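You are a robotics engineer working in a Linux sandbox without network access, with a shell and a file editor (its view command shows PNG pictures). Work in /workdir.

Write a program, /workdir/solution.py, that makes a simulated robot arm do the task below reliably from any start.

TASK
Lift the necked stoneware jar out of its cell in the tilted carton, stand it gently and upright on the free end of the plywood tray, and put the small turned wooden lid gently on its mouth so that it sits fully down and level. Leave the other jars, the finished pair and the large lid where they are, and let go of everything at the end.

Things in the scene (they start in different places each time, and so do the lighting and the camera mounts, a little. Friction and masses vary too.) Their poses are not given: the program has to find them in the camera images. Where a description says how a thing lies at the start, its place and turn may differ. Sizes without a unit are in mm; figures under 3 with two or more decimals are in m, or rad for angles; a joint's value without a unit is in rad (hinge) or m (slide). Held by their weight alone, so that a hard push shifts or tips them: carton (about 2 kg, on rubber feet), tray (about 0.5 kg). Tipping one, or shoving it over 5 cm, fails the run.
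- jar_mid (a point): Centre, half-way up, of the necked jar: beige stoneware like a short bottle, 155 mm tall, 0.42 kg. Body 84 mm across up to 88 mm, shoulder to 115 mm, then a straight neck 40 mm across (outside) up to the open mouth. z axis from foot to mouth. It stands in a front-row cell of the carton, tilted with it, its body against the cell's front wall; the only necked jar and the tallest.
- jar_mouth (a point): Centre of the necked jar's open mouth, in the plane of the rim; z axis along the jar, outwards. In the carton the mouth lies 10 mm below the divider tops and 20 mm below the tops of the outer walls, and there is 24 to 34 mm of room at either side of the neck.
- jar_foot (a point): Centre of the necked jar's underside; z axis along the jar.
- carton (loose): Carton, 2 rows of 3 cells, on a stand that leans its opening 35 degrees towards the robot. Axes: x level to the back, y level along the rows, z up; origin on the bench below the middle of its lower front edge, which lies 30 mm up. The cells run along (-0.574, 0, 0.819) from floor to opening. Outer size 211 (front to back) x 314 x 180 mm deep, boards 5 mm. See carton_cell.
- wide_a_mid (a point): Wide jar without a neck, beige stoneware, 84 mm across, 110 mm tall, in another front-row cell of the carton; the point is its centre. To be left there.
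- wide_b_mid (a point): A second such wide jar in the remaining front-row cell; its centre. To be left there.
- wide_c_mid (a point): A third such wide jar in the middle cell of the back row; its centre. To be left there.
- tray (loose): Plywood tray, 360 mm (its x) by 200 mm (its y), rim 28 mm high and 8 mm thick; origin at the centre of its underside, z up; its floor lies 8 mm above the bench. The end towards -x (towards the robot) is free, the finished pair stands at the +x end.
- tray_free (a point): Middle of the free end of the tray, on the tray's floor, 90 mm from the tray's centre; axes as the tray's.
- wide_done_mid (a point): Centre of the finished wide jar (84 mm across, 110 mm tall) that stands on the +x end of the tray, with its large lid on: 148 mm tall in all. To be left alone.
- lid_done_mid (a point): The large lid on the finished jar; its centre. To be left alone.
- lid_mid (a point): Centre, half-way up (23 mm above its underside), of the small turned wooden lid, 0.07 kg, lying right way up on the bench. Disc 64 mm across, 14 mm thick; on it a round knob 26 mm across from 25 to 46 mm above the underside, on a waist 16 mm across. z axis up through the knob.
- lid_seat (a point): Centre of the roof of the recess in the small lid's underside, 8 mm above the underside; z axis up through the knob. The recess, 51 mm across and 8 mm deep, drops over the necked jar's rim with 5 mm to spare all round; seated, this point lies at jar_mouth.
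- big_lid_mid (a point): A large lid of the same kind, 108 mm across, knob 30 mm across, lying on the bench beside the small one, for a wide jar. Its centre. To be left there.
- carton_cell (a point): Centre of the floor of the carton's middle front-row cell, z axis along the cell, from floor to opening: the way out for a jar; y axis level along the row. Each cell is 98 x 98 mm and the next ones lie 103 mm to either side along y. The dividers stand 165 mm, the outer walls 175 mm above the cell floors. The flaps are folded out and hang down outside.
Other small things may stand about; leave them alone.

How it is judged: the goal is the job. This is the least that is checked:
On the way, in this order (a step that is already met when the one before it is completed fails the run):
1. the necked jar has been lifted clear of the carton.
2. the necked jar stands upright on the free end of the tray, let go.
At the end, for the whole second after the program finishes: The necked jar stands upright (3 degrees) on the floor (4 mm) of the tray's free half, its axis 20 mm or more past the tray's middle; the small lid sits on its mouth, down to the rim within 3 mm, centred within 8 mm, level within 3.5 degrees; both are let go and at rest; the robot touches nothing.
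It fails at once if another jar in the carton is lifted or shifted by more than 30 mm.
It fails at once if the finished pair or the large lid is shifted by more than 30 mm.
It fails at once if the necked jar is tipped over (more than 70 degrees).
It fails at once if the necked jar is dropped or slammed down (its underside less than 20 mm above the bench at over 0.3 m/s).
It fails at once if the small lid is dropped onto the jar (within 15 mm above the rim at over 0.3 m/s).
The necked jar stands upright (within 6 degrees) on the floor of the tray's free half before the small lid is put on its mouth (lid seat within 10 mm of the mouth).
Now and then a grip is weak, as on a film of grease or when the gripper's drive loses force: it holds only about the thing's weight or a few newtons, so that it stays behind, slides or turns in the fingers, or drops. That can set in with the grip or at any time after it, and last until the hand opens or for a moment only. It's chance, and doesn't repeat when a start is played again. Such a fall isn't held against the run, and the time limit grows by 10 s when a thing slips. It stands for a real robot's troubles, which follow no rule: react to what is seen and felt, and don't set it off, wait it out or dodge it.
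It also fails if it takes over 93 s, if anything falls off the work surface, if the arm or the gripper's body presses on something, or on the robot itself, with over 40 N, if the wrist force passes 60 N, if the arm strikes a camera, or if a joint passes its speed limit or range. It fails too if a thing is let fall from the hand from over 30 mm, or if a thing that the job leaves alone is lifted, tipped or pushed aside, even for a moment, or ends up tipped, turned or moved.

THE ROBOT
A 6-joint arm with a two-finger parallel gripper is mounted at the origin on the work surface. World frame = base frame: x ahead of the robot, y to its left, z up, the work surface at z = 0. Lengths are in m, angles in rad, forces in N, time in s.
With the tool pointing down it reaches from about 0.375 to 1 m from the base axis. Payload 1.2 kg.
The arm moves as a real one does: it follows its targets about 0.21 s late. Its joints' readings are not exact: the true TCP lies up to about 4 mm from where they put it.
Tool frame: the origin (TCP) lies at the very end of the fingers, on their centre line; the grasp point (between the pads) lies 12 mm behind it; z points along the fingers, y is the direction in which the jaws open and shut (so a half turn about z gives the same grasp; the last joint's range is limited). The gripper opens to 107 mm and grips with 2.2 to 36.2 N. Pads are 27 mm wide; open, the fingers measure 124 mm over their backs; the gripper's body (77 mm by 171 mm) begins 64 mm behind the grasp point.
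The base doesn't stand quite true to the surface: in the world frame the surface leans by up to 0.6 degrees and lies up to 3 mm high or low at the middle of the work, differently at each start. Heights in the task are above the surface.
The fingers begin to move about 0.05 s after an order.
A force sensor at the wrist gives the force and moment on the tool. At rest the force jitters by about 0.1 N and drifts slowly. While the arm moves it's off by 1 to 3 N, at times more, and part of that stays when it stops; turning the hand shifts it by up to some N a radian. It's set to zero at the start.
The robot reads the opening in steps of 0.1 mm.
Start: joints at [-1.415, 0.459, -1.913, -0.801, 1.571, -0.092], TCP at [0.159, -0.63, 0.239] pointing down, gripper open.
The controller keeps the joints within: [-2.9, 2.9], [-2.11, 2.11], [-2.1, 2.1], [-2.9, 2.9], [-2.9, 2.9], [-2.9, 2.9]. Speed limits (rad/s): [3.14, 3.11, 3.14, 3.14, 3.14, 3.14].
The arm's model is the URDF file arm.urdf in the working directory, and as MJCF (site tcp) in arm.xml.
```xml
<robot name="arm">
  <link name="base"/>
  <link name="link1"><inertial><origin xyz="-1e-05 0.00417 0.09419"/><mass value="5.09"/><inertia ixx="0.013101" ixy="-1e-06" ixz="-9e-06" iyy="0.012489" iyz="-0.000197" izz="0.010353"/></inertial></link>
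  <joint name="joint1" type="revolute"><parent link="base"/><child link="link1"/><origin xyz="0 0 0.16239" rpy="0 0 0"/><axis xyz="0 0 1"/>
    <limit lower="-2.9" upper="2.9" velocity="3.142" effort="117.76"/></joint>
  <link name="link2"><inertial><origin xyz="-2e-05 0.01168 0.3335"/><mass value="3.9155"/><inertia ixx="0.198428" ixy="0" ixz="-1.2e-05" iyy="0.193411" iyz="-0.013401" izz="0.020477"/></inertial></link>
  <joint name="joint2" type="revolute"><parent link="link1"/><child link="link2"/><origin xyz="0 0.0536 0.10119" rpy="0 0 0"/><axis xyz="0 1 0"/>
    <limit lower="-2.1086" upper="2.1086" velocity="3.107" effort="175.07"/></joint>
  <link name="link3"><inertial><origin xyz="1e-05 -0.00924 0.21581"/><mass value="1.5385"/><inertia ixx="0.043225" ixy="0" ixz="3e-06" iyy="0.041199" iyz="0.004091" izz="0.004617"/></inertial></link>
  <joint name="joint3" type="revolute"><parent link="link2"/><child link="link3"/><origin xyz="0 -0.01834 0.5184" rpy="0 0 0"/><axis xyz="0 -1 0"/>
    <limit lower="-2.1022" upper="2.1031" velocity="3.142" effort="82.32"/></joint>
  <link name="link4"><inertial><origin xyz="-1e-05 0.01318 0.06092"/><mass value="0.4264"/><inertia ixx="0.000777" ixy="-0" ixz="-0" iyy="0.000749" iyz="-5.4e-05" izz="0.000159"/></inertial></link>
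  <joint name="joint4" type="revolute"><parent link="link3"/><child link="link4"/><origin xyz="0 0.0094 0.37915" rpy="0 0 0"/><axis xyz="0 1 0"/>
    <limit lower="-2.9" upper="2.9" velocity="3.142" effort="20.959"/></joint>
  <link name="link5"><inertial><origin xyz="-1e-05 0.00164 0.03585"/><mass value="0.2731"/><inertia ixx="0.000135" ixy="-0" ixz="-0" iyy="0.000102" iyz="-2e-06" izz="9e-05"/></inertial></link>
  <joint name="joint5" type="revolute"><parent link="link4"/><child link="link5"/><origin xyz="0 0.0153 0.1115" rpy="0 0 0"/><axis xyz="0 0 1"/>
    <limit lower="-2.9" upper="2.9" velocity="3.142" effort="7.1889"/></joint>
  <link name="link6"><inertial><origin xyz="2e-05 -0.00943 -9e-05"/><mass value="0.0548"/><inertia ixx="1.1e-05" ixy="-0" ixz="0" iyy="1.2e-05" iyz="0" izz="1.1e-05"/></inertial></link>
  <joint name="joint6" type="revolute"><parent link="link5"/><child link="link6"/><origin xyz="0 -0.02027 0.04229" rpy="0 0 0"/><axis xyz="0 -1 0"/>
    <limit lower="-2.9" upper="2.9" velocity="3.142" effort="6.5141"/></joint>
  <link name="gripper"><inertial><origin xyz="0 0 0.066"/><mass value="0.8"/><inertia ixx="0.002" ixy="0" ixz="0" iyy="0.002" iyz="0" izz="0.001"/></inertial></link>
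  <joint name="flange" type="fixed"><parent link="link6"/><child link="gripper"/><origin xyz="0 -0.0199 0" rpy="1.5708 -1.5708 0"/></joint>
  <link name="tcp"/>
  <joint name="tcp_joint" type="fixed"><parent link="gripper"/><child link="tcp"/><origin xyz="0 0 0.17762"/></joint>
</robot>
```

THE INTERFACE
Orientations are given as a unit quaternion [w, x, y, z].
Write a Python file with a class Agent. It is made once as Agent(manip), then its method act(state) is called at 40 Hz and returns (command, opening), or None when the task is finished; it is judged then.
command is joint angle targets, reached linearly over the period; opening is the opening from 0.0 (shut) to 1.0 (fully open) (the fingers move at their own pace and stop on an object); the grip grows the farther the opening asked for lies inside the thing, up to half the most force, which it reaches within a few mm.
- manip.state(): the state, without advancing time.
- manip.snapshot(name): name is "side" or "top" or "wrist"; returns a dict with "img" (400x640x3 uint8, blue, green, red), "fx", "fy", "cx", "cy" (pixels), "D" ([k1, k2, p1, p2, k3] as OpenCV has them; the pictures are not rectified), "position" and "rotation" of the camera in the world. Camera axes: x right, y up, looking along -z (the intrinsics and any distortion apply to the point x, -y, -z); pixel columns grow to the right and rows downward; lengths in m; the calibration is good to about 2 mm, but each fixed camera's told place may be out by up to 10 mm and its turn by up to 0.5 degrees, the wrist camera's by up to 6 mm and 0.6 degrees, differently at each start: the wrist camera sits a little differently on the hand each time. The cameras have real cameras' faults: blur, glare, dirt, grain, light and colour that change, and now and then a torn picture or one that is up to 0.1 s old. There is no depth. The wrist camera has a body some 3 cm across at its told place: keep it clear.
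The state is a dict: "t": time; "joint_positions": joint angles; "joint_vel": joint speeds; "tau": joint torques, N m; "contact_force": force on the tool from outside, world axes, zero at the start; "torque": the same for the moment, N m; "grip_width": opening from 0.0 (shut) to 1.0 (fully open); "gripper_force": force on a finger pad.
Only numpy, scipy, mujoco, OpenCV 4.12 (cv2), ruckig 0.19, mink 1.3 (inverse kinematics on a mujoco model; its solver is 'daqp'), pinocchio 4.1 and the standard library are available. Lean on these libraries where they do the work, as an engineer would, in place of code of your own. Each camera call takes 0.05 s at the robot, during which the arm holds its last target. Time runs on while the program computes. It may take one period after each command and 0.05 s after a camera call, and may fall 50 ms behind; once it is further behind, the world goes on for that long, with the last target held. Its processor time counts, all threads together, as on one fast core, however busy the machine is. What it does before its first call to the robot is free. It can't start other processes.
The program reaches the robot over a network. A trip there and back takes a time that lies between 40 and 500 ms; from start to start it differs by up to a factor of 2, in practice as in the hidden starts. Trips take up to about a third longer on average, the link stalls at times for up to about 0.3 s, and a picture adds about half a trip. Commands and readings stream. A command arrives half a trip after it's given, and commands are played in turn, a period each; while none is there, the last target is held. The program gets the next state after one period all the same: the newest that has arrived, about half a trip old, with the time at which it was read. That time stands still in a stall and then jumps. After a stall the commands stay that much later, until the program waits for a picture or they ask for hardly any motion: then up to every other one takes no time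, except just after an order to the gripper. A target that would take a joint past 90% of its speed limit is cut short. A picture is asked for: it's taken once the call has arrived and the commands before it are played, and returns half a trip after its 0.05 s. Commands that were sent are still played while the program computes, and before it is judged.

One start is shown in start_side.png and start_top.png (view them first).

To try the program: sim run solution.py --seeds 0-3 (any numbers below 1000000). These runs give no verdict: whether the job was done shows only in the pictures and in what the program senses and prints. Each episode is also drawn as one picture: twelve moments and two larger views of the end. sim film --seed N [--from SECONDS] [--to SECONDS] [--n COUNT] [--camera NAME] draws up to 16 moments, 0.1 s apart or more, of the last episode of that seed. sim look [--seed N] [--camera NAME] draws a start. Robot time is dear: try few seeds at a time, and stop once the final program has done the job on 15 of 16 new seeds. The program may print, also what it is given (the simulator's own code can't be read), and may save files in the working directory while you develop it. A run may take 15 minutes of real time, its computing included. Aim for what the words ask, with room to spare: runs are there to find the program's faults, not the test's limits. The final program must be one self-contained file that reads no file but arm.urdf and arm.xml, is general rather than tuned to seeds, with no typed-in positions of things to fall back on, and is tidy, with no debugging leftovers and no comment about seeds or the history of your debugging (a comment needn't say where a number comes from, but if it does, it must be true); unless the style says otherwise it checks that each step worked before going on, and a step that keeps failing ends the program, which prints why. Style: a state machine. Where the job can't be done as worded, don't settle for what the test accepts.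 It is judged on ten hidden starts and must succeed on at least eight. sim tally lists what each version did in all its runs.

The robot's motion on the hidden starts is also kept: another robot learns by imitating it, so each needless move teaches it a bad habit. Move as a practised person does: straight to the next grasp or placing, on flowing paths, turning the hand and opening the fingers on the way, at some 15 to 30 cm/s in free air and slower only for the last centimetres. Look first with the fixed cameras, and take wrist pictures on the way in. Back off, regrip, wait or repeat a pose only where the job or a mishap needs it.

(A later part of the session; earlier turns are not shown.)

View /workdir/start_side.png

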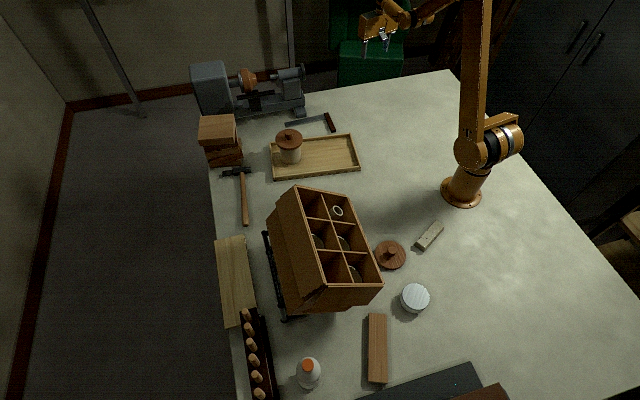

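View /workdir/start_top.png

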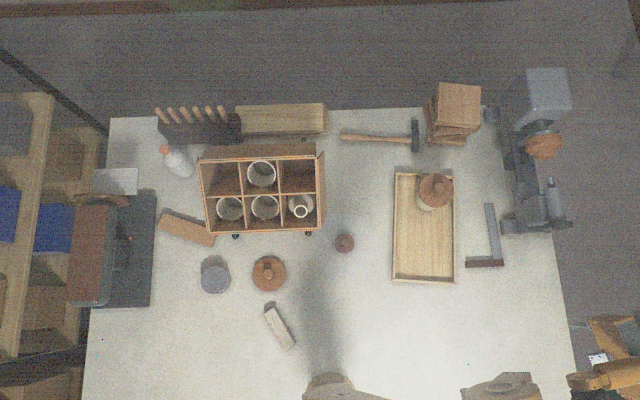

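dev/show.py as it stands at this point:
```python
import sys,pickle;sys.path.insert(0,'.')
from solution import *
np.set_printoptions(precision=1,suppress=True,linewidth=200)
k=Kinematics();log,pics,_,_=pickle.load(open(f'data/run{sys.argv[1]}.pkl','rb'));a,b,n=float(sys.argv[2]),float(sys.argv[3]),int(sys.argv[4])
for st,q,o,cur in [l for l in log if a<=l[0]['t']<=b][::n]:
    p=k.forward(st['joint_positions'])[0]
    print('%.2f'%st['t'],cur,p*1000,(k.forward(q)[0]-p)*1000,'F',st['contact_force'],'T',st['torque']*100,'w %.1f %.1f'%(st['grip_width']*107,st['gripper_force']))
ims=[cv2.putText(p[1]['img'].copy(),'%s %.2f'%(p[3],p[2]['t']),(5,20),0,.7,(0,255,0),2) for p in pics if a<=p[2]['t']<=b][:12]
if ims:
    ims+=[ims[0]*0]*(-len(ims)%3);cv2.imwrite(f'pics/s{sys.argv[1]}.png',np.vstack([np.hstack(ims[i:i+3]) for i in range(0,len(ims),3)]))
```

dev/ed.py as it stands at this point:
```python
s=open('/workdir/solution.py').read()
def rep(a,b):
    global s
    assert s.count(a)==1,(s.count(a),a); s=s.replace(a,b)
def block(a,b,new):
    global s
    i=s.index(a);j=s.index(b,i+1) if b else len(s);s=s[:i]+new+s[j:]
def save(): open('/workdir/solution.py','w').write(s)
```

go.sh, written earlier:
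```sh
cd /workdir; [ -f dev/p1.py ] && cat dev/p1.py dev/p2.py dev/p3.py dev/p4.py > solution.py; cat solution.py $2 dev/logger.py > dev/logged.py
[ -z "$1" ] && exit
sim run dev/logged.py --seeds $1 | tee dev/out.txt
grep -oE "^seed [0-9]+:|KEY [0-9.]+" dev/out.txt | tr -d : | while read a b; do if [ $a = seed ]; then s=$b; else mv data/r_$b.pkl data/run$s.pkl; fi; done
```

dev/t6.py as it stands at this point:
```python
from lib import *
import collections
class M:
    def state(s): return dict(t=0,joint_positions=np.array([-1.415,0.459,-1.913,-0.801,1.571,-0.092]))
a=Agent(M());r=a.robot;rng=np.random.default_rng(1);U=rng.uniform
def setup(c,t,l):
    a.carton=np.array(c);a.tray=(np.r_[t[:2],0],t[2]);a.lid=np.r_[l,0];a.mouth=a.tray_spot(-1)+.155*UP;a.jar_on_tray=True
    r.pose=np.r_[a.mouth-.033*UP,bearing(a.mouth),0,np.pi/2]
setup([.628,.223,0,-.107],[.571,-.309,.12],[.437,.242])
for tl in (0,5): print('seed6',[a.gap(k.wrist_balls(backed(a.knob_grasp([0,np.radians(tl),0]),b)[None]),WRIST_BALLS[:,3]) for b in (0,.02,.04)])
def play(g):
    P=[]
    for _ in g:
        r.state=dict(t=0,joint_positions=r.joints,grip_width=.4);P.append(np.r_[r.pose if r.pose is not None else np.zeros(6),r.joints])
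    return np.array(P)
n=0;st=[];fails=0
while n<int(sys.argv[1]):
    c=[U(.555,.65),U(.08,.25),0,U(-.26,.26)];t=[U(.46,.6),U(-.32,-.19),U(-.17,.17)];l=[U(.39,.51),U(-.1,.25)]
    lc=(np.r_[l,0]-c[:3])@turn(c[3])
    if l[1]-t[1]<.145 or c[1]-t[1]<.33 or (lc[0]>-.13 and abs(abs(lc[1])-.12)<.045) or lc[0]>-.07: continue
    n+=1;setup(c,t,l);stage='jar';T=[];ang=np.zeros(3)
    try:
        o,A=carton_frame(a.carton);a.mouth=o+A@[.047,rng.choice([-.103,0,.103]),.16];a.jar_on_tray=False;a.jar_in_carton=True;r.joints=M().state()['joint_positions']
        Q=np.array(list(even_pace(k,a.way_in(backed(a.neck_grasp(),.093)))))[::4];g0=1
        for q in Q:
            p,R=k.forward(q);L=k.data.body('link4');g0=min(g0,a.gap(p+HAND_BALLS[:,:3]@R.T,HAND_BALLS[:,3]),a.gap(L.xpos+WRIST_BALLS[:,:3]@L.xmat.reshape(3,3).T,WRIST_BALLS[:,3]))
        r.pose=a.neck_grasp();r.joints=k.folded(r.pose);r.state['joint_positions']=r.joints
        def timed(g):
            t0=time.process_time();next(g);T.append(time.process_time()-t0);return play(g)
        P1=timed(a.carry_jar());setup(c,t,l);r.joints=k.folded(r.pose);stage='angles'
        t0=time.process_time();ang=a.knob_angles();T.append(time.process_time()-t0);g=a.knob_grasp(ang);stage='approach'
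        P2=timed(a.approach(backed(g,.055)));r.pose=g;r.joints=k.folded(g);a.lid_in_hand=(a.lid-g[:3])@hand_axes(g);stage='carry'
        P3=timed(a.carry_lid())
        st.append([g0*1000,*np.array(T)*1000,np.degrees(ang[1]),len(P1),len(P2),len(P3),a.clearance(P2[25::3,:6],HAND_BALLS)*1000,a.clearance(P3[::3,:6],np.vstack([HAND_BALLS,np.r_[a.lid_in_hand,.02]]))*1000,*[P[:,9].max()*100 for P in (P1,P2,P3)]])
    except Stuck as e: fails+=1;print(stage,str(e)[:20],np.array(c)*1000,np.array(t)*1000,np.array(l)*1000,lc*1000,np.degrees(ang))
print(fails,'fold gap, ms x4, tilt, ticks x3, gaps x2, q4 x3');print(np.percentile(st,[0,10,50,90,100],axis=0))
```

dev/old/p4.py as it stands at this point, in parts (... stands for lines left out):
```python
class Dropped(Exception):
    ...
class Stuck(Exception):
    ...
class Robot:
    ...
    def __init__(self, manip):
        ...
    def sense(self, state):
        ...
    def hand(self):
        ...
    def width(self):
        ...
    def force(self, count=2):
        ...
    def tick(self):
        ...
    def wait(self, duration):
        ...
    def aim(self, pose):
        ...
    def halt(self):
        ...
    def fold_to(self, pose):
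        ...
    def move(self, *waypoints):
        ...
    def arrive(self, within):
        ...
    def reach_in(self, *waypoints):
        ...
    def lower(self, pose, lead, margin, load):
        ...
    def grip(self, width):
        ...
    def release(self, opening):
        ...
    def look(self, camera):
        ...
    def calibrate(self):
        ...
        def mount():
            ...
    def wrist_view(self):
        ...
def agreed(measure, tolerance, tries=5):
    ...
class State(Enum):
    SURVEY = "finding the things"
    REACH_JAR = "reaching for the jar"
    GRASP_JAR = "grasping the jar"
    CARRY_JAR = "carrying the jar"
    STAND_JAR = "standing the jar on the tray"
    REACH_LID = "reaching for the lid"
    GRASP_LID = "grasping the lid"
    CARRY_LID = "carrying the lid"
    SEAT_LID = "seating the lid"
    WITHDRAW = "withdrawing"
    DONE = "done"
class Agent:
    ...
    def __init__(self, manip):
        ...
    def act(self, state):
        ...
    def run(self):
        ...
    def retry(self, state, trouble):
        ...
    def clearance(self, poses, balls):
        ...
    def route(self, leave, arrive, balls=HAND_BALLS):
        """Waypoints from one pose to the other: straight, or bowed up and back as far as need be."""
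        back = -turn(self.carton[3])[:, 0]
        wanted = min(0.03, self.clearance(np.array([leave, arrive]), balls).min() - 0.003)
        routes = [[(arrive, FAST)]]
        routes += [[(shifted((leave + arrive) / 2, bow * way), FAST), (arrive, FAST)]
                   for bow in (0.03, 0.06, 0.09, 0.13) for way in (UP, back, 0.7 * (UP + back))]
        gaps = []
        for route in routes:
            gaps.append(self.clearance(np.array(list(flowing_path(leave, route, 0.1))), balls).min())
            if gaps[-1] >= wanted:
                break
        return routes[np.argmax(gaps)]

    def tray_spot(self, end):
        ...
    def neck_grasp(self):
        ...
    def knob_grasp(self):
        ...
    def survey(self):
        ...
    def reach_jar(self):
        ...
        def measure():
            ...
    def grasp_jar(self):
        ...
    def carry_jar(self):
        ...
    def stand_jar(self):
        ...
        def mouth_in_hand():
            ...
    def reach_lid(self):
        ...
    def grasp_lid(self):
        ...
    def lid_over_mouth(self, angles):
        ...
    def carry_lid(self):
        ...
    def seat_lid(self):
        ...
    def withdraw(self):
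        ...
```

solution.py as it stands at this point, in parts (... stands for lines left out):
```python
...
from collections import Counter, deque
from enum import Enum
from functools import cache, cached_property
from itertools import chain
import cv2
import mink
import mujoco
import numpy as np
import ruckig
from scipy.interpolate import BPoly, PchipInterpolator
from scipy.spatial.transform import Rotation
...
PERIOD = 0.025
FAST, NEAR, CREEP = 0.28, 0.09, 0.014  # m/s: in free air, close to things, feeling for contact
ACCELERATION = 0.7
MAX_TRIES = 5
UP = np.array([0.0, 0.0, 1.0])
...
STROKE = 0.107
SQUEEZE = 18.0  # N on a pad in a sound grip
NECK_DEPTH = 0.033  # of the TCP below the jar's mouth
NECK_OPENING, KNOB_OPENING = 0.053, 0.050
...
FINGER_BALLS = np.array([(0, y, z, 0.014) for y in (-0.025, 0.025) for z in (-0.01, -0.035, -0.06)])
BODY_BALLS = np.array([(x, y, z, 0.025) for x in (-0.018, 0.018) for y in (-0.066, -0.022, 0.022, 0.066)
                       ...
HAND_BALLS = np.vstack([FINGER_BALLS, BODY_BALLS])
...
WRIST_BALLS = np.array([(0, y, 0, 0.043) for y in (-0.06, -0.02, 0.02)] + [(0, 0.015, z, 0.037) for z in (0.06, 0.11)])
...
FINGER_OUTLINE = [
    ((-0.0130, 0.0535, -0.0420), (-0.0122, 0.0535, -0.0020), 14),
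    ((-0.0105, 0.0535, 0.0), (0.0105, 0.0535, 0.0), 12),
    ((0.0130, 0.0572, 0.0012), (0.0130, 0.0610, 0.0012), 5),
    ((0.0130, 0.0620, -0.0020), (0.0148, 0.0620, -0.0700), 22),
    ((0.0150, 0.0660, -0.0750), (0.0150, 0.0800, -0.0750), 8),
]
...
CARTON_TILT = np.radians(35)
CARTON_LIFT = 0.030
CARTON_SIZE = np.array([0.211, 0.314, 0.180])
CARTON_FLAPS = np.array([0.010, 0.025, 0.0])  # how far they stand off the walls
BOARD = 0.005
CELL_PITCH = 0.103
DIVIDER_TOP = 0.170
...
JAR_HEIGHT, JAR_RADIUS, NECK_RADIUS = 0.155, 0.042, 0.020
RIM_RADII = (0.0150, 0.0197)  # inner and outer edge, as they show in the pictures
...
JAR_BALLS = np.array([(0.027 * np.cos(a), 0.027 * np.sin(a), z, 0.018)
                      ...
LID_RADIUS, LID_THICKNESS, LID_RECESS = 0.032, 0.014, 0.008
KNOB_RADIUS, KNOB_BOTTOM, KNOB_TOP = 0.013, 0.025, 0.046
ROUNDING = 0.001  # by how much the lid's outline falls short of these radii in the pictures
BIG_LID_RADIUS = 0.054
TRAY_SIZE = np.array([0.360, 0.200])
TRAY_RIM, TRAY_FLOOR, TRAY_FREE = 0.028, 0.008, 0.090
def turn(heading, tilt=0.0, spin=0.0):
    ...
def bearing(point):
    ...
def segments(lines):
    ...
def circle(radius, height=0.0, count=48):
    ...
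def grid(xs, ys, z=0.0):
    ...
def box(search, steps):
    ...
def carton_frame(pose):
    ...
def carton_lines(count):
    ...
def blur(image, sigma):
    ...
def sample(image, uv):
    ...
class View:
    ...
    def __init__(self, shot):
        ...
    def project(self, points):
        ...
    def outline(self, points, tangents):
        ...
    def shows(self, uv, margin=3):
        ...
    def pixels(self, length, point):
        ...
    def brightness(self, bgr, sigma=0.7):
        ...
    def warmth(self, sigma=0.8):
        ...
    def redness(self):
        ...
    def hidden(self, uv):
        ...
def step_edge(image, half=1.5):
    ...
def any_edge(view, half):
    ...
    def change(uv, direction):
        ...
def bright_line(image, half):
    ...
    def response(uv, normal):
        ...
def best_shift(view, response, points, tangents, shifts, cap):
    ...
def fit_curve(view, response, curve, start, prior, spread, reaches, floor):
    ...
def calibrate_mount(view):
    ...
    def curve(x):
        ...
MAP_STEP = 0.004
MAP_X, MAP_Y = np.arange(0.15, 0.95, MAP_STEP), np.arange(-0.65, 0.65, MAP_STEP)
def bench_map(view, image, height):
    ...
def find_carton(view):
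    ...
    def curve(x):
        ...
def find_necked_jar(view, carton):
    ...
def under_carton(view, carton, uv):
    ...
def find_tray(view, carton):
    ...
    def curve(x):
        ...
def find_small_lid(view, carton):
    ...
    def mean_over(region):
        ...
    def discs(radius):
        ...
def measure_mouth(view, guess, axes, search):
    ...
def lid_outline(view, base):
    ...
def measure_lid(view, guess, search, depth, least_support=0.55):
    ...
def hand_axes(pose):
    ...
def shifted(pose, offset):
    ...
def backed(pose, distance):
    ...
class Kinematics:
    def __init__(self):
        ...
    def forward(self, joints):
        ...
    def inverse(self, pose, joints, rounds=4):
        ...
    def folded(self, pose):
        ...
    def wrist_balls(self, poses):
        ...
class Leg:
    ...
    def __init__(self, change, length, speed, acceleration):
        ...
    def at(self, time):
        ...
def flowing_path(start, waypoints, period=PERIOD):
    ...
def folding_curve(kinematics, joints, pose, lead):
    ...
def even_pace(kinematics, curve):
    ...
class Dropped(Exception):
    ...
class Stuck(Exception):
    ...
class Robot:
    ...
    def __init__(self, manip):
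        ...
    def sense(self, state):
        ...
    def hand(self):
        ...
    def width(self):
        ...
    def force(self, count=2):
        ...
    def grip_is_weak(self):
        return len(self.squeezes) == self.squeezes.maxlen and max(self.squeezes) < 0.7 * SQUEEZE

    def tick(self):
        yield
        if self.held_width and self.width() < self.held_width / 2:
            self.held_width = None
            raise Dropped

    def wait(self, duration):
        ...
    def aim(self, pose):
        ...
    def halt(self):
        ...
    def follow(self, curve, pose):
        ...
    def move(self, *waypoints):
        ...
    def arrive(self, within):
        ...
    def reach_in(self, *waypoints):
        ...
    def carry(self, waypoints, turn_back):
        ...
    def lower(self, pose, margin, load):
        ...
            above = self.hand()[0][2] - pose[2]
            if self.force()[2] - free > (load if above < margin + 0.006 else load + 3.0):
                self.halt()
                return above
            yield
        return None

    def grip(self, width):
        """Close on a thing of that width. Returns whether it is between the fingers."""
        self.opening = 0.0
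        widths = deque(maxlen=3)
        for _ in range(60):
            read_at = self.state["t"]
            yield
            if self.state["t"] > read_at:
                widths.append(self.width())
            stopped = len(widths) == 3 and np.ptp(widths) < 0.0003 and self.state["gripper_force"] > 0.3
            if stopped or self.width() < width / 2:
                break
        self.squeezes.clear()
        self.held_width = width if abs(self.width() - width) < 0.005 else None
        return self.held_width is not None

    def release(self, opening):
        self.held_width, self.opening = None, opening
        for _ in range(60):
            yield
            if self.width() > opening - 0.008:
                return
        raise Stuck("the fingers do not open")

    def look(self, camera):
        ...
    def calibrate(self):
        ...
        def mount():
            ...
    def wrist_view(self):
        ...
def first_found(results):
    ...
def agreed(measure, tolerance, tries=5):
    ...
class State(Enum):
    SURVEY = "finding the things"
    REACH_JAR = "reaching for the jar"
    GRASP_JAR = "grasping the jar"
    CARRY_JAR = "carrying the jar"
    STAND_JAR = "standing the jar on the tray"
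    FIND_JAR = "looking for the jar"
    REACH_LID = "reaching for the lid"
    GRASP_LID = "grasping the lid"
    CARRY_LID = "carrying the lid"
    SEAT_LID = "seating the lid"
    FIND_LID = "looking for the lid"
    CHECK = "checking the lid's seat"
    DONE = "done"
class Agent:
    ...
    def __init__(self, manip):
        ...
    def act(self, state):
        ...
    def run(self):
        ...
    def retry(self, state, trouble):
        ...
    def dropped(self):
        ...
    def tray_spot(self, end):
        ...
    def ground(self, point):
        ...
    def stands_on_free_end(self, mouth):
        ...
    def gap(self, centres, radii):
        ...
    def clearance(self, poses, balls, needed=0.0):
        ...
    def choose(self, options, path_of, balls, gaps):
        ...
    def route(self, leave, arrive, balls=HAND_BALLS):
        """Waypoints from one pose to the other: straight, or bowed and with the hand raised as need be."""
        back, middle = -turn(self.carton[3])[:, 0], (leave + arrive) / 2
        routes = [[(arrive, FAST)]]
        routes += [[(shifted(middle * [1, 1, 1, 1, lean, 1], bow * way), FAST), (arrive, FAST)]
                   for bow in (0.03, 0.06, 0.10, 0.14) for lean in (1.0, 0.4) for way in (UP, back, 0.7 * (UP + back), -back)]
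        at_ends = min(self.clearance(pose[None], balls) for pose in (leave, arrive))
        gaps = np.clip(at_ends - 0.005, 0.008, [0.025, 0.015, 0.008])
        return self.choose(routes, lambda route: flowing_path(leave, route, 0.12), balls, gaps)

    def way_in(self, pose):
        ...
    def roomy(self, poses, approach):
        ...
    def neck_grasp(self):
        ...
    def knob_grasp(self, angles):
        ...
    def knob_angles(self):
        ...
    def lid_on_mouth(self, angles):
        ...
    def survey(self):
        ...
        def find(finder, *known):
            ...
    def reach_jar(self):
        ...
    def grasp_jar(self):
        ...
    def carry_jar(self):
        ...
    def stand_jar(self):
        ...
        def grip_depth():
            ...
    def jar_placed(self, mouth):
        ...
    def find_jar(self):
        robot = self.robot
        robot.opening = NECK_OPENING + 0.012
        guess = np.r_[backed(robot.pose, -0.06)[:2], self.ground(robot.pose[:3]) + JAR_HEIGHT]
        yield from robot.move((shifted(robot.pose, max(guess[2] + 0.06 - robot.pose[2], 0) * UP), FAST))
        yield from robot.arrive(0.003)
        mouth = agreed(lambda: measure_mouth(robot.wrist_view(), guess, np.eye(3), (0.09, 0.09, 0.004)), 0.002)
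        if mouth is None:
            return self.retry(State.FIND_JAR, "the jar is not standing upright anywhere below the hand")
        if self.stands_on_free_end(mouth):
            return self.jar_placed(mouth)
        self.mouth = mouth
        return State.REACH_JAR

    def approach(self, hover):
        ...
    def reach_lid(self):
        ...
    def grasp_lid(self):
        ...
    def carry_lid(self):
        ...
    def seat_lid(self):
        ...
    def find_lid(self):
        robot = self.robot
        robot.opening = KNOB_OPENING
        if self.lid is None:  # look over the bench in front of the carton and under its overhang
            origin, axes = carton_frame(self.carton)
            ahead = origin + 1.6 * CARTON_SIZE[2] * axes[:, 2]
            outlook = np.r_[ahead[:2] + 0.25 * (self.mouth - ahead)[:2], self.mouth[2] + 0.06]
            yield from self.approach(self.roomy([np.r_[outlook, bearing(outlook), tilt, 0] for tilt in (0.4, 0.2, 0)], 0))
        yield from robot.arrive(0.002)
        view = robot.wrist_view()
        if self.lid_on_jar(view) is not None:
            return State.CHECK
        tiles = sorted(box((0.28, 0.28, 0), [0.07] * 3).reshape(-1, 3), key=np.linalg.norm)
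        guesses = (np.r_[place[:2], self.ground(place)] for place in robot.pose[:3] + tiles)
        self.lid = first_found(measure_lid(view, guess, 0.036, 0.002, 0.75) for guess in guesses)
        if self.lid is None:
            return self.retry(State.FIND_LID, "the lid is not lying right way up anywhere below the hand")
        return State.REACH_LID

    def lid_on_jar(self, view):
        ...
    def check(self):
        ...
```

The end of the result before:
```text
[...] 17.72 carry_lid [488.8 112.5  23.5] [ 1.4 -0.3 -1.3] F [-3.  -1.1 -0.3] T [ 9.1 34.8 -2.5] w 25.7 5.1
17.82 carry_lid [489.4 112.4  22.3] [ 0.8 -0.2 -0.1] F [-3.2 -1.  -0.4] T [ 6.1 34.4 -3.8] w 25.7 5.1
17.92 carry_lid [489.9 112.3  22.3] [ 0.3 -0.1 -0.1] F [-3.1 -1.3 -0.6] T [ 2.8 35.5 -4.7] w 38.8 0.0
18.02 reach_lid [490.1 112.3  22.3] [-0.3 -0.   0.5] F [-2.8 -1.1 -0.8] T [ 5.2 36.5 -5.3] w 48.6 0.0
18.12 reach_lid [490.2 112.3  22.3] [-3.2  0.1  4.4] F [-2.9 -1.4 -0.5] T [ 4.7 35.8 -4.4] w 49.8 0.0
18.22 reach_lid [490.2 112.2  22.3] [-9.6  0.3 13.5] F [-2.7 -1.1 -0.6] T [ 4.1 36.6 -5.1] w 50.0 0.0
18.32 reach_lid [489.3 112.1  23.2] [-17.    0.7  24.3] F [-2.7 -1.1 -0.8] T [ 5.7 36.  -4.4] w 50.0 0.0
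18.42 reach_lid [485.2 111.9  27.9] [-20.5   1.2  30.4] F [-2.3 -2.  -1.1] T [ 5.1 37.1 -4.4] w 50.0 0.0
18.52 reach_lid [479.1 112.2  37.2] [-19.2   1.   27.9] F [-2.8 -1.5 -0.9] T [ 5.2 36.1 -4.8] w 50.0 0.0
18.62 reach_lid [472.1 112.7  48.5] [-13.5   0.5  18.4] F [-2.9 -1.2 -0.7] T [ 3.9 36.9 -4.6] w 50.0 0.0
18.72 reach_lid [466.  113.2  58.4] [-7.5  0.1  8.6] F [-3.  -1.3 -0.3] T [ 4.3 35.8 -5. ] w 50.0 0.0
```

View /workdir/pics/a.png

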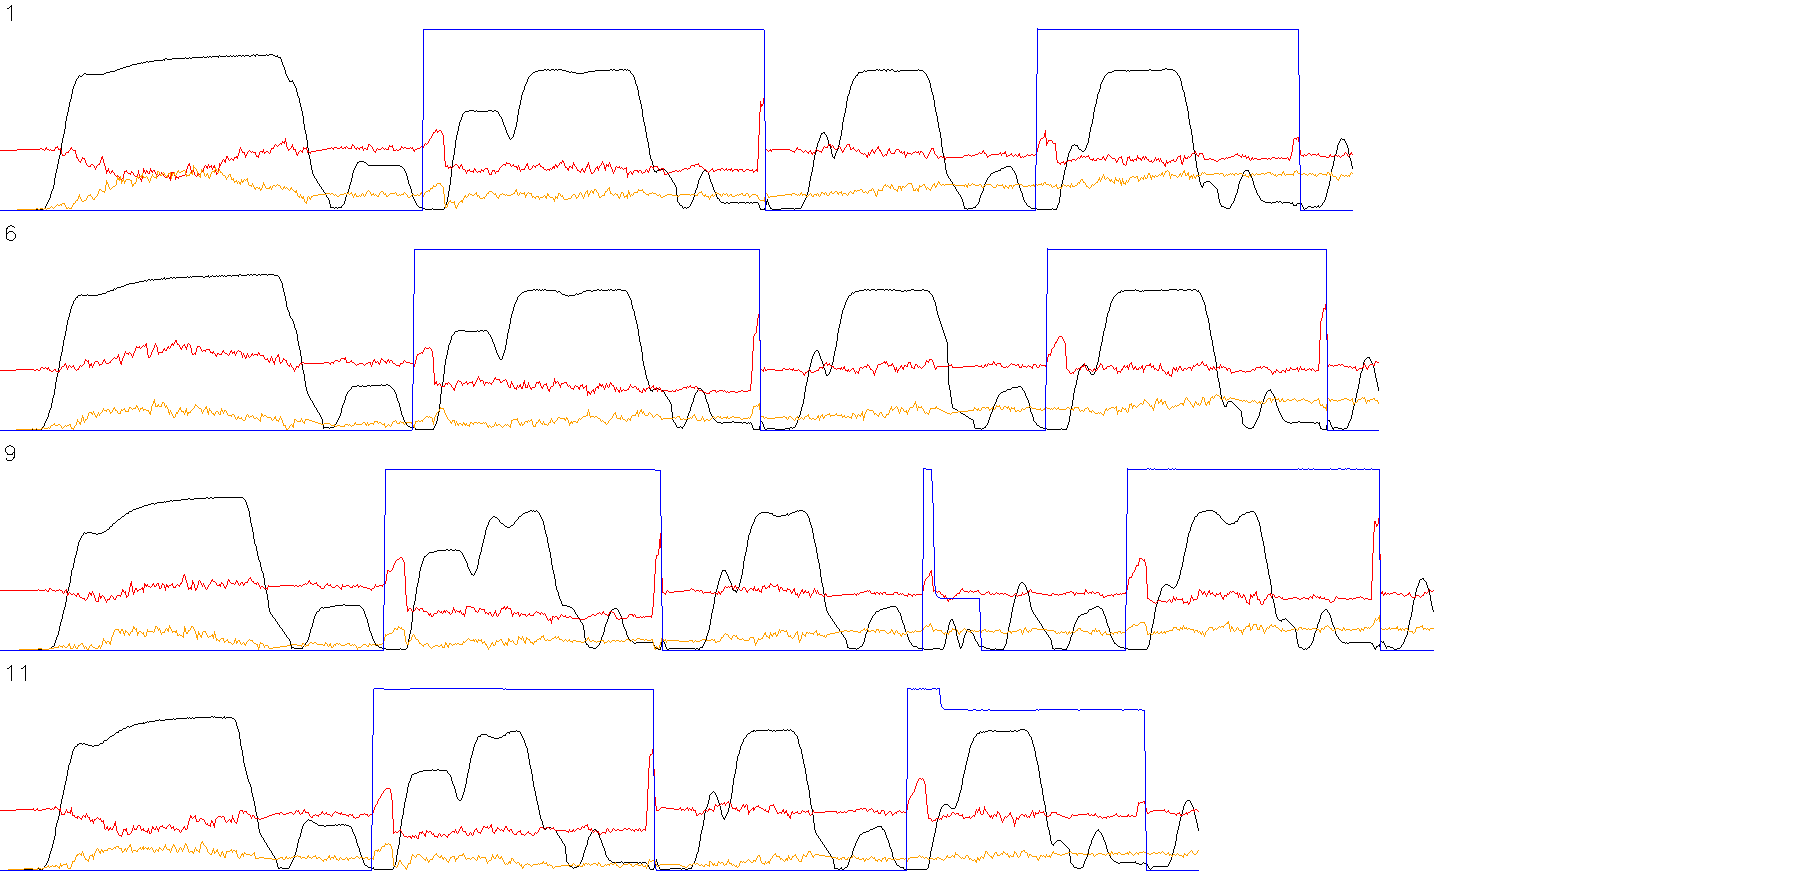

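```bash
cd /workdir; cat > dev/t10.py <<'E'
exec(open('dev/t6.py').read().split("setup([.628")[0])
setup([.5842,.1391,0,-.161],[.5943,-.2155,-.0128],[.42,.238]);a.jar_on_tray=False
o,A=carton_frame(a.carton);cl=a.clearance
def c2(p,b,n=0.):
    x=cl(p,b,-1);print('%.0f'%(x*1000),end=' ');return x
a.clearance=c2
for y in (-.103,0,.103):
    a.mouth=o+A@[.047,y,.16];r.pose=a.neck_grasp();r.joints=k.folded(r.pose)
    try: next(a.carry_jar())
    except Stuck: print('stuck')
    print()
E
python3 dev/t10.py | cut -c1-300
cat > dev/inject.py <<'E'

_B=Agent
_PLAN={'0.31141':('carry_jar',2.3),'0.30585':('carry_lid',1.3),'0.30879':('stand_jar',0.05),'0.28647':('seat_lid',0.2),'0.33486':('carry_jar',0.9),
 '0.34439':('carry_lid',1.9),'0.30783':('carry_jar',3.1),'0.34024':('carry_lid',0.3),'0.32335':('carry_jar',2.0),'0.30595':('hide',0)}
class Agent(_B):
    _t0=None;_n=0
    def act(s,st):
        plan=_PLAN.get('%.5f'%s.M.pics[0][1]['position'][0]) if s.M.pics else None
        if plan and plan[0]=='hide' and s.cur=='carry_jar': s.lid=None
        if plan and s.cur==plan[0] and s._t0 is None: s._t0=st['t']
        r=super().act(st)
        if r and s._t0 and st['t']>s._t0+plan[1] and s._n<7:
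            if not s._n: s._w=st['grip_width']+.03;print('INJECT',plan,st['t'],s.robot.hand()[0].round(3))
            s._n+=1;return r[0],s._w
        return r
E
bash dev/go.sh 3,4,5,7 dev/inject.py
```

```text
29 63 -18 -17 -17 -14 -18 -18 -18 -17 -18 -6 -16 1 -18 -4 -12 2 -18 17 -0 28 
29 63 -18 -18 -18 -18 -18 -18 -18 -18 -18 -18 -18 -16 -18 -18 -18 -15 -18 -4 -13 6 -18 -1 -1 8 -18 15 18 25 
29 63 -18 -18 -18 -18 -18 -18 -18 -18 -18 -18 -18 -18 -18 -18 -18 -18 -18 -18 -18 -18 -18 -18 -16 -15 -18 -12 -3 -2 -18 -7 3 2 -18 -18 -18 -18 -18 -18 -18 -18 -18 -18 -18 -18 -18 -18 -18 -18 -18 -18 -18 -18 -18 -18 -18 -16 -15 -18 -12 -3 -2 -18 -7 3 2 -18 -18 -18 -18 -18 -18 -18 -18 -18 -18 -18 -18 

seed 3: ran (17.35 s, 1.62 s of it while the program computed)
  peaks (forces smoothed over 0.04 s; joint_speed as a share of its limit): {'wrist_N': 5.47, 'joint_speed': 0.41}
  printed:
    INJECT ('carry_jar', 2.3) 9.6667 [ 0.428 -0.023  0.305]
    10.1 s: the jar slipped out of the fingers; next: looking for the jar.
    11.5 s: the jar is not standing upright anywhere below the hand; next: looking for the jar.
    12.6 s: the jar is not standing upright anywhere below the hand; next: looking for the jar.
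    13.6 s: the jar is not standing upright anywhere below the hand; next: looking for the jar.
    14.8 s: the jar is not standing upright anywhere below the hand; next: looking for the jar.
    15.9 s: the jar is not standing upright anywhere below the hand; next: looking for the jar.
    Gave up looking for the jar: 5 tries failed, the last because the jar is not standing upright anywhere below the hand.
    KEY 0.31141 survey 0.0 reach_jar 0.7 grasp_jar 5.5 carry_jar 7.3 find_jar 10.1 find_jar 11.5 find_jar 12.6 find_jar 13.6 find_jar 14.8
seed 4: ran (24.55 s, 1.43 s of it while the program computed)
  peaks (forces smoothed over 0.04 s; joint_speed as a share of its limit): {'wrist_N': 7.54, 'joint_speed': 0.44}
  printed:
    touch -0.8 margin 7 tilt 0
    INJECT ('carry_lid', 1.3) 18.375 [ 0.486 -0.104  0.152]
    18.8 s: the lid slipped out of the fingers; next: looking for the lid.
    19.4 s: the lid is not lying right way up anywhere below the hand; next: looking for the lid.
    21.8 s: the lid is not lying right way up anywhere below the hand; next: looking for the lid.
    22.2 s: the lid is not lying right way up anywhere below the hand; next: looking for the lid.
    22.5 s: the lid is not lying right way up anywhere below the hand; next: looking for the lid.
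    23.0 s: the lid is not lying right way up anywhere below the hand; next: looking for the lid.
    Gave up looking for the lid: 5 tries failed, the last because the lid is not lying right way up anywhere below the hand.
    KEY 0.30585 survey 0.0 reach_jar 0.8 grasp_jar 5.7 carry_jar 7.4 stand_jar 10.9 reach_lid 13.1 grasp_lid 15.6 carry_lid 17.0 find_lid 18.8 find_lid 19.4 find_lid 21.8 find_lid 22.2 find_lid 22.5
seed 5: stopped at 12.36 s: the force at the wrist passed 60 N (12.36 s, 0.25 s of it while the program computed)
  peaks (forces smoothed over 0.04 s; joint_speed as a share of its limit): {'wrist_N': 61.55, 'joint_speed': 0.36}
  printed:
    INJECT ('stand_jar', 0.05) 11.8333 [ 0.38  -0.231  0.169]
    touch 37.3 margin 7 tilt 0
    12.2 s: the jar's foot has not come down on the tray; next: standing the jar on the tray.
    KEY 0.30879 survey 0.0 reach_jar 0.7 grasp_jar 5.9 carry_jar 7.6 stand_jar 11.6 stand_jar 12.2
seed 7: ran (23.94 s, 0.13 s of it while the program computed)
  peaks (forces smoothed over 0.04 s; joint_speed as a share of its limit): {'wrist_N': 17.89, 'joint_speed': 0.35}
  printed:
    touch -4.8 margin 7 tilt 0
    INJECT ('seat_lid', 0.2) 20.9333 [ 0.407 -0.244  0.212]
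    touch 23.8 margin 20 tilt 20
    lid off [-0.2 -0.1 -0.1]
    Done: the jar stands on the tray with its lid on.
    KEY 0.28647 survey 0.0 reach_jar 0.6 grasp_jar 5.6 carry_jar 7.4 stand_jar 11.4 reach_lid 14.4 grasp_lid 16.8 carry_lid 18.2 seat_lid 20.5 check 21.6
seed 3 drawn, picture: /workdir/pics/film_35_3.png
seed 4 drawn, picture: /workdir/pics/film_35_4.png
seed 5 drawn, picture: /workdir/pics/film_35_5.png
seed 7 drawn, picture: /workdir/pics/film_35_7.png
4 run
```

```bash
cd /workdir; python3 - <<'E'
import cv2,numpy as np
cv2.imwrite('pics/a.png',np.vstack([cv2.imread(f'pics/film_35_{s}.png')[675:] for s in (3,4,5,7)]))
E
ls data/run*; python3 dev/show.py 5 11.5 13 1;python3 dev/show.py 7 11.3 11.9 4; sim film --seed 3 --from 9.5 --to 11 --n 16
```

View /workdir/pics/a.png

View /workdir/pics/s7.png

```text
data/run0.pkl
data/run1.pkl
data/run11.pkl
data/run2.pkl
data/run3.pkl
data/run4.pkl
data/run5.pkl
data/run6.pkl
data/run7.pkl
data/run9.pkl
11.50 carry_jar [ 380.2 -229.9  185.6] [ -0.5  -1.3 -17.2] F [ 1.2 -0.3 -4.8] T [-5.2 -8.1 -2.7] w 39.0 18.1
11.53 carry_jar [ 380.3 -230.1  183.6] [ -0.6  -1.  -15.3] F [ 1.2 -0.2 -4.9] T [-2.6 -8.8 -1. ] w 39.0 18.1
11.55 carry_jar [ 380.3 -230.3  181.6] [ -0.6  -0.9 -13.3] F [ 1.5 -0.5 -4.6] T [-2.  -9.2 -0.6] w 39.0 18.1
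11.57 carry_jar [ 380.2 -230.4  179.6] [ -0.5  -0.8 -11.3] F [ 1.6 -0.2 -4.8] T [-1.5 -6.9 -1.5] w 39.0 18.1
11.60 stand_jar [ 380.2 -230.4  177.7] [-0.5 -0.7 -9.4] F [ 1.1  0.3 -4.7] T [-1.1 -6.7  0.1] w 39.0 18.1
11.76 stand_jar [ 379.9 -230.7  170.4] [-0.2 -0.5 -2.2] F [ 1.  -0.3 -5.1] T [-0.6 -4.7 -1.2] w 39.0 18.1
11.78 stand_jar [ 379.9 -230.7  170. ] [-0.2 -0.5 -2. ] F [ 0.9 -0.3 -5. ] T [-0.1 -6.1 -1.6] w 39.0 18.1
11.81 stand_jar [ 379.9 -230.8  169.6] [-0.2 -0.4 -2. ] F [ 1.  -0.5 -5.2] T [ 0.2 -5.2 -0.8] w 39.0 18.1
11.83 stand_jar [ 379.9 -230.8  169.4] [-0.2 -0.3 -2.5] F [ 1.2  0.  -4.8] T [ 0.7 -6.1 -1.6] w 39.0 18.1
11.86 stand_jar [ 379.9 -230.9  169.2] [-0.2 -0.3 -3.3] F [ 1.  -0.4 -4.8] T [-0.5 -6.2 -0.9] w 39.0 18.1
11.88 stand_jar [ 379.9 -230.9  169.1] [-0.2 -0.2 -4.6] F [ 1.3 -0.2 -4.4] T [-0.6 -5.1 -0.7] w 39.0 18.1
11.91 stand_jar [ 379.9 -231.   169. ] [-0.2 -0.2 -6.1] F [ 1.2 -0.5 -4.7] T [ 0.7 -6.  -1.5] w 39.0 18.1
11.93 stand_jar [ 379.9 -231.   169. ] [-0.2 -0.2 -8. ] F [ 1.2 -0.3 -4.5] T [-0.9 -6.4 -0.6] w 39.0 18.1
11.96 stand_jar [ 379.8 -231.   168.9] [ -0.1  -0.1 -10. ] F [1.  0.1 0.4] T [ 0.6 -3.   0.2] w 39.7 0.0
11.98 stand_jar [ 379.8 -231.   168.9] [ -0.1  -0.1 -12.2] F [ 1.2 -0.2 -0.2] T [-1.6 -6.8 -0.4] w 40.7 0.0
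12.01 stand_jar [ 379.8 -231.1  168.9] [ -0.1  -0.1 -14.4] F [1.4 0.1 0.2] T [-0.4 -8.5 -1.3] w 41.3 0.0
12.03 stand_jar [ 379.8 -231.1  168.7] [ -0.1  -0.1 -16.5] F [ 1.4 -0.3  0.6] T [-1.4 -7.3 -2.2] w 41.7 0.0
12.06 stand_jar [ 379.8 -231.2  168.2] [ -0.1  -0.  -18.2] F [1.5 0.1 0.3] T [-0.8 -7.9 -1.2] w 41.9 0.0
12.08 stand_jar [ 379.9 -231.2  167.5] [ -0.2   0.  -19.7] F [1.5 0.1 0.2] T [-1.2 -7.   0.3] w 42.0 0.0
11.32 carry_jar [ 404.4 -243.9  183.1] [ -0.2  -0.9 -13.5] F [ 0.4 -1.8 -5.1] T [-4.2 -0.4  0.5] w 39.0 18.1
11.82 stand_jar [ 404.3 -244.8  170.1] [-0.1 -0.  -0.8] F [ 0.3 -1.2 -5.2] T [-1.3  1.6 -0.6] w 39.0 18.1
picture: /workdir/pics/part_1_3.png
```

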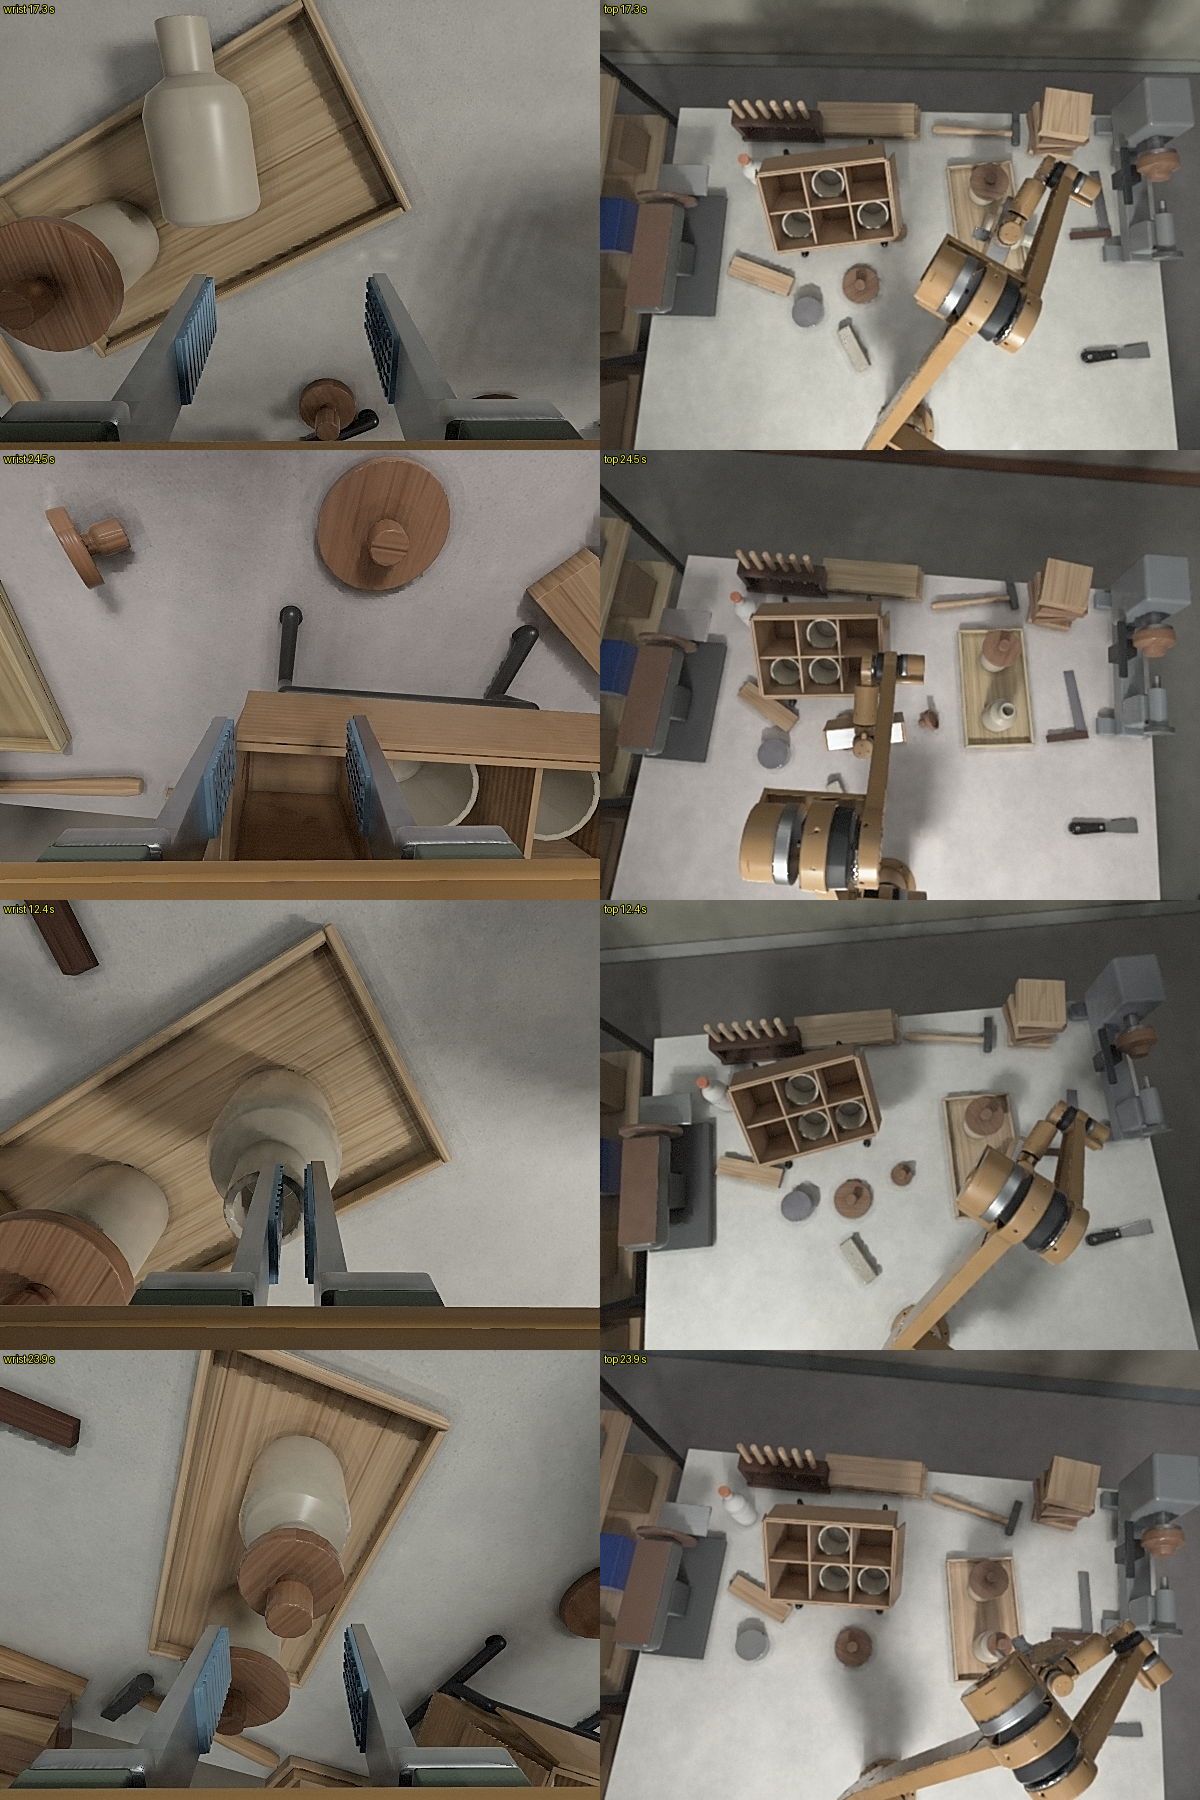

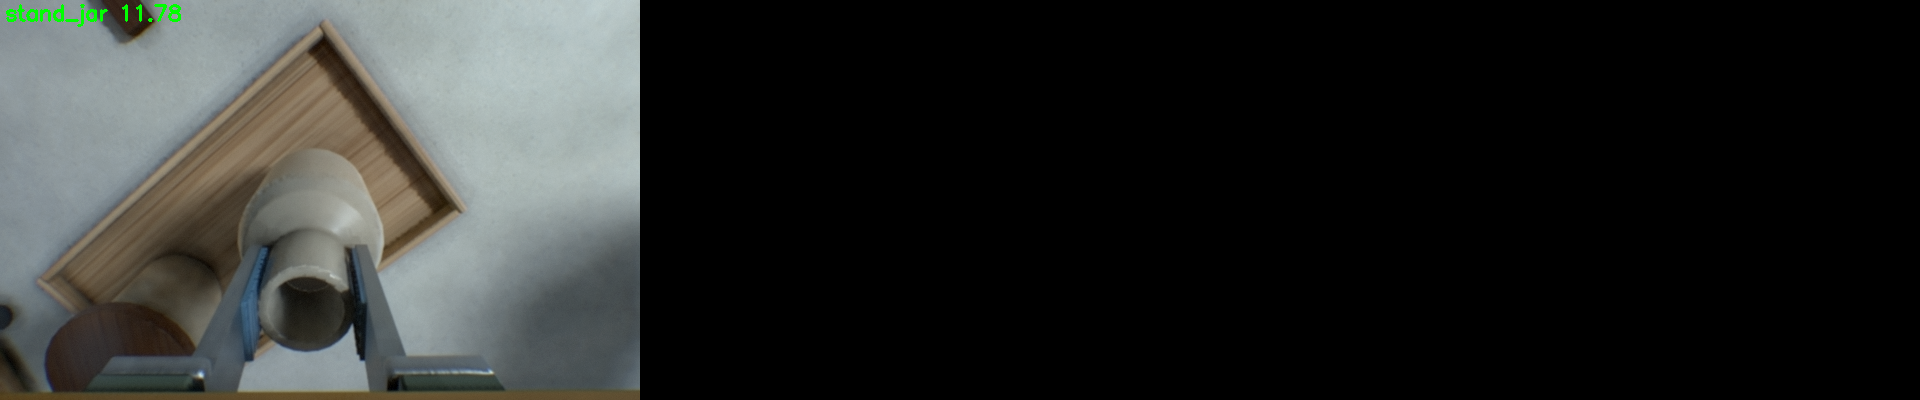

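```bash
cd /workdir; cat > dev/e7.py <<'E'
from ed import *
rep('''self.width() < self.held_width / 2:
            self.held_width = None
''','''self.width() < self.held_width - 0.003:
            self.held_width, self.opening = None, self.held_width + 0.014
''')
block("    def grip(","    def release",'''    def grip(self, width):
        """Close on a thing of that width. Returns whether it is between the fingers.

        They are sent only a little way into it, so that they do not snap shut over it if it slips.
        """
        self.opening = width - 0.007
        widths = deque(maxlen=3)
        for _ in range(40):
            read_at = self.state["t"]
            yield
            if self.state["t"] > read_at:
                widths.append(self.width())
            if len(widths) == 3 and np.ptp(widths) < 0.0003 and self.state["gripper_force"] > 0.3:
                break
        self.squeezes.clear()
        self.held_width = self.width() if abs(self.width() - width) < 0.003 else None
        return self.held_width is not None

''')
rep("0.7 * SQUEEZE","0.9 * SQUEEZE")
block("        back, middle =","        at_ends",'''        back = -turn(self.carton[3])[:, 0]
        vias = [shifted((leave + part * (arrive - leave)) * [1, 1, 1, 1, lean, 1], bow * way)
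                for lean in (1.0, 0.4) for part in (0.35, 0.5, 0.7) for bow in (0.03, 0.06, 0.10, 0.14)
                for way in (UP, back, 0.7 * (UP + back), -back)]
        vias.sort(key=lambda via: np.linalg.norm(via[:3] - leave[:3]) + np.linalg.norm(via[:3] - arrive[:3]))
        routes = [[(arrive, FAST)]] + [[(via, FAST), (arrive, FAST)] for via in vias]
''')
rep("straight, or bowed and with the hand raised as need be.","straight, or by the shortest detour that is free.")
rep("(0.09, 0.09, 0.004)), 0.002)","(0.09, 0.09, 0.004)), 0.002, 3)")
rep('''self.lid = first_found(measure_lid(view, guess, 0.036, 0.002, 0.75) for guess in guesses)
''','''self.lid = first_found(measure_lid(view, guess, 0.036, 0.002, least_support=0.75) for guess in guesses)
''')
save()
E
python3 dev/e7.py; OMP_NUM_THREADS=1 python3 dev/t6.py 400 | tail -8; bash dev/go.sh 5,8,12,13,15 dev/inject.py
```

```text
seed6 [np.float64(-0.0170953463452473), np.float64(0.00022014876718325083), np.float64(0.017535826049612444)]
angles there is no free way [572.  211.8   0.  123.8] [ 597.6 -312.6 -152.8] [508.7 146.7] [-70.8 -56.8   0. ] [0. 0. 0.]
1 fold gap, ms x4, tilt, ticks x3, gaps x2, q4 x3
[[   31.3     6.3     4.5     5.7     7.5     0.    120.     71.     86.      7.8 -1000.    233.9   232.2   175. ]
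 [   36.      8.6     7.2     6.6     8.1     0.    129.     78.     91.     23.8     7.    242.4   240.2   203.9]
 [   36.     16.3    18.4     8.5    10.8    16.    145.     91.    102.     27.4     7.    251.    249.4   229.4]
 [   36.2    34.1    39.5    15.9    22.     28.    165.    111.    122.     29.9     7.1   261.2   259.4   257.6]
 [   36.3    62.6    90.     79.7    81.     40.    179.    122.    134.     33.2     7.1   267.8   266.5   274.8]]
seed 5: stopped at 15.29 s: the force at the wrist passed 60 N (15.29 s, 0.12 s of it while the program computed)
  peaks (forces smoothed over 0.04 s; joint_speed as a share of its limit): {'wrist_N': 60.53, 'joint_speed': 0.36}
  printed:
    8.2 s: the jar slipped out of the fingers; next: reaching for the jar.
    INJECT ('stand_jar', 0.05) 14.7167 [ 0.38  -0.231  0.169]
    touch 37.1 margin 7 tilt 0
    15.1 s: the jar's foot has not come down on the tray; next: standing the jar on the tray.
    KEY 0.30879 survey 0.0 reach_jar 0.5 grasp_jar 5.7 carry_jar 7.5 reach_jar 8.2 grasp_jar 8.8 carry_jar 10.5 stand_jar 14.5 stand_jar 15.1
seed 8: ran (25.73 s, 0.16 s of it while the program computed)
  peaks (forces smoothed over 0.04 s; joint_speed as a share of its limit): {'wrist_N': 9.83, 'joint_speed': 0.42}
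  printed:
    7.7 s: the jar slipped out of the fingers; next: reaching for the jar.
    INJECT ('carry_jar', 0.9) 7.9833 [0.535 0.189 0.231]
    touch 0.1 margin 7 tilt 0
    touch 2.0 margin 6 tilt 0
    lid off [ 0.6 -0.1  0. ]
    Done: the jar stands on the tray with its lid on.
    KEY 0.33486 survey 0.0 reach_jar 0.5 grasp_jar 5.3 carry_jar 7.0 reach_jar 7.7 grasp_jar 8.3 carry_jar 10.0 stand_jar 13.6 reach_lid 15.9 grasp_lid 18.1 carry_lid 19.6 seat_lid 21.8 check 23.3
seed 12: ran (15.79 s, 1.17 s of it while the program computed)
  peaks (forces smoothed over 0.04 s; joint_speed as a share of its limit): {'wrist_N': 5.33, 'joint_speed': 0.39}
  printed:
    INJECT ('carry_jar', 3.1) 10.1917 [ 0.445 -0.188  0.228]
    10.6 s: the jar slipped out of the fingers; next: looking for the jar.
    11.9 s: the jar is not standing upright anywhere below the hand; next: looking for the jar.
    12.5 s: the jar is not standing upright anywhere below the hand; next: looking for the jar.
    13.2 s: the jar is not standing upright anywhere below the hand; next: looking for the jar.
    13.8 s: the jar is not standing upright anywhere below the hand; next: looking for the jar.
    14.4 s: the jar is not standing upright anywhere below the hand; next: looking for the jar.
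    Gave up looking for the jar: 5 tries failed, the last because the jar is not standing upright anywhere below the hand.
    KEY 0.30783 survey 0.0 reach_jar 0.6 grasp_jar 5.3 carry_jar 7.0 find_jar 10.6 find_jar 11.9 find_jar 12.5 find_jar 13.2 find_jar 13.8
seed 13: ran (31.78 s, 0.17 s of it while the program computed)
  peaks (forces smoothed over 0.04 s; joint_speed as a share of its limit): {'wrist_N': 13.07, 'joint_speed': 0.41}
  printed:
    touch -1.3 margin 7 tilt 0
    INJECT ('carry_lid', 0.3) 17.5 [0.44  0.025 0.023]
    17.9 s: the lid slipped out of the fingers; next: looking for the lid.
    22.2 s: the grip was too weak to carry the lid; next: reaching for the lid.
    touch -0.2 margin 6 tilt 16
    lid off [ 0.   0.1 -0.2]
    Done: the jar stands on the tray with its lid on.
    KEY 0.34024 survey 0.0 reach_jar 0.6 grasp_jar 5.4 carry_jar 7.2 stand_jar 10.8 reach_lid 13.1 grasp_lid 15.7 carry_lid 17.1 find_lid 17.9 reach_lid 18.4 grasp_lid 19.5 carry_lid 20.9 reach_lid 22.2 grasp_lid 23.6 carry_lid 25.1 seat_lid 27.5 check 29.3
seed 15: ran (31.69 s, 0.12 s of it while the program computed)
  peaks (forces smoothed over 0.04 s; joint_speed as a share of its limit): {'wrist_N': 13.03, 'joint_speed': 0.49}
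  printed:
    touch -2.5 margin 7 tilt 0
    18.8 s: the grip was too weak to carry the lid; next: reaching for the lid.
    22.4 s: the grip was too weak to carry the lid; next: reaching for the lid.
    touch -1.7 margin 6 tilt 20
    lid off [-0.7 -0.  -0.1]
    Done: the jar stands on the tray with its lid on.
    KEY 0.30595 survey 0.0 reach_jar 0.5 grasp_jar 5.2 carry_jar 6.9 stand_jar 10.1 find_lid 12.4 reach_lid 14.8 grasp_lid 16.3 carry_lid 17.7 reach_lid 18.8 grasp_lid 19.9 carry_lid 21.3 reach_lid 22.4 grasp_lid 23.4 carry_lid 24.9 seat_lid 27.4 check 29.3
seed 5 drawn, picture: /workdir/pics/film_40_5.png
seed 8 drawn, picture: /workdir/pics/film_40_8.png
seed 12 drawn, picture: /workdir/pics/film_40_12.png
seed 13 drawn, picture: /workdir/pics/film_40_13.png
seed 15 drawn, picture: /workdir/pics/film_40_15.png
5 run
```

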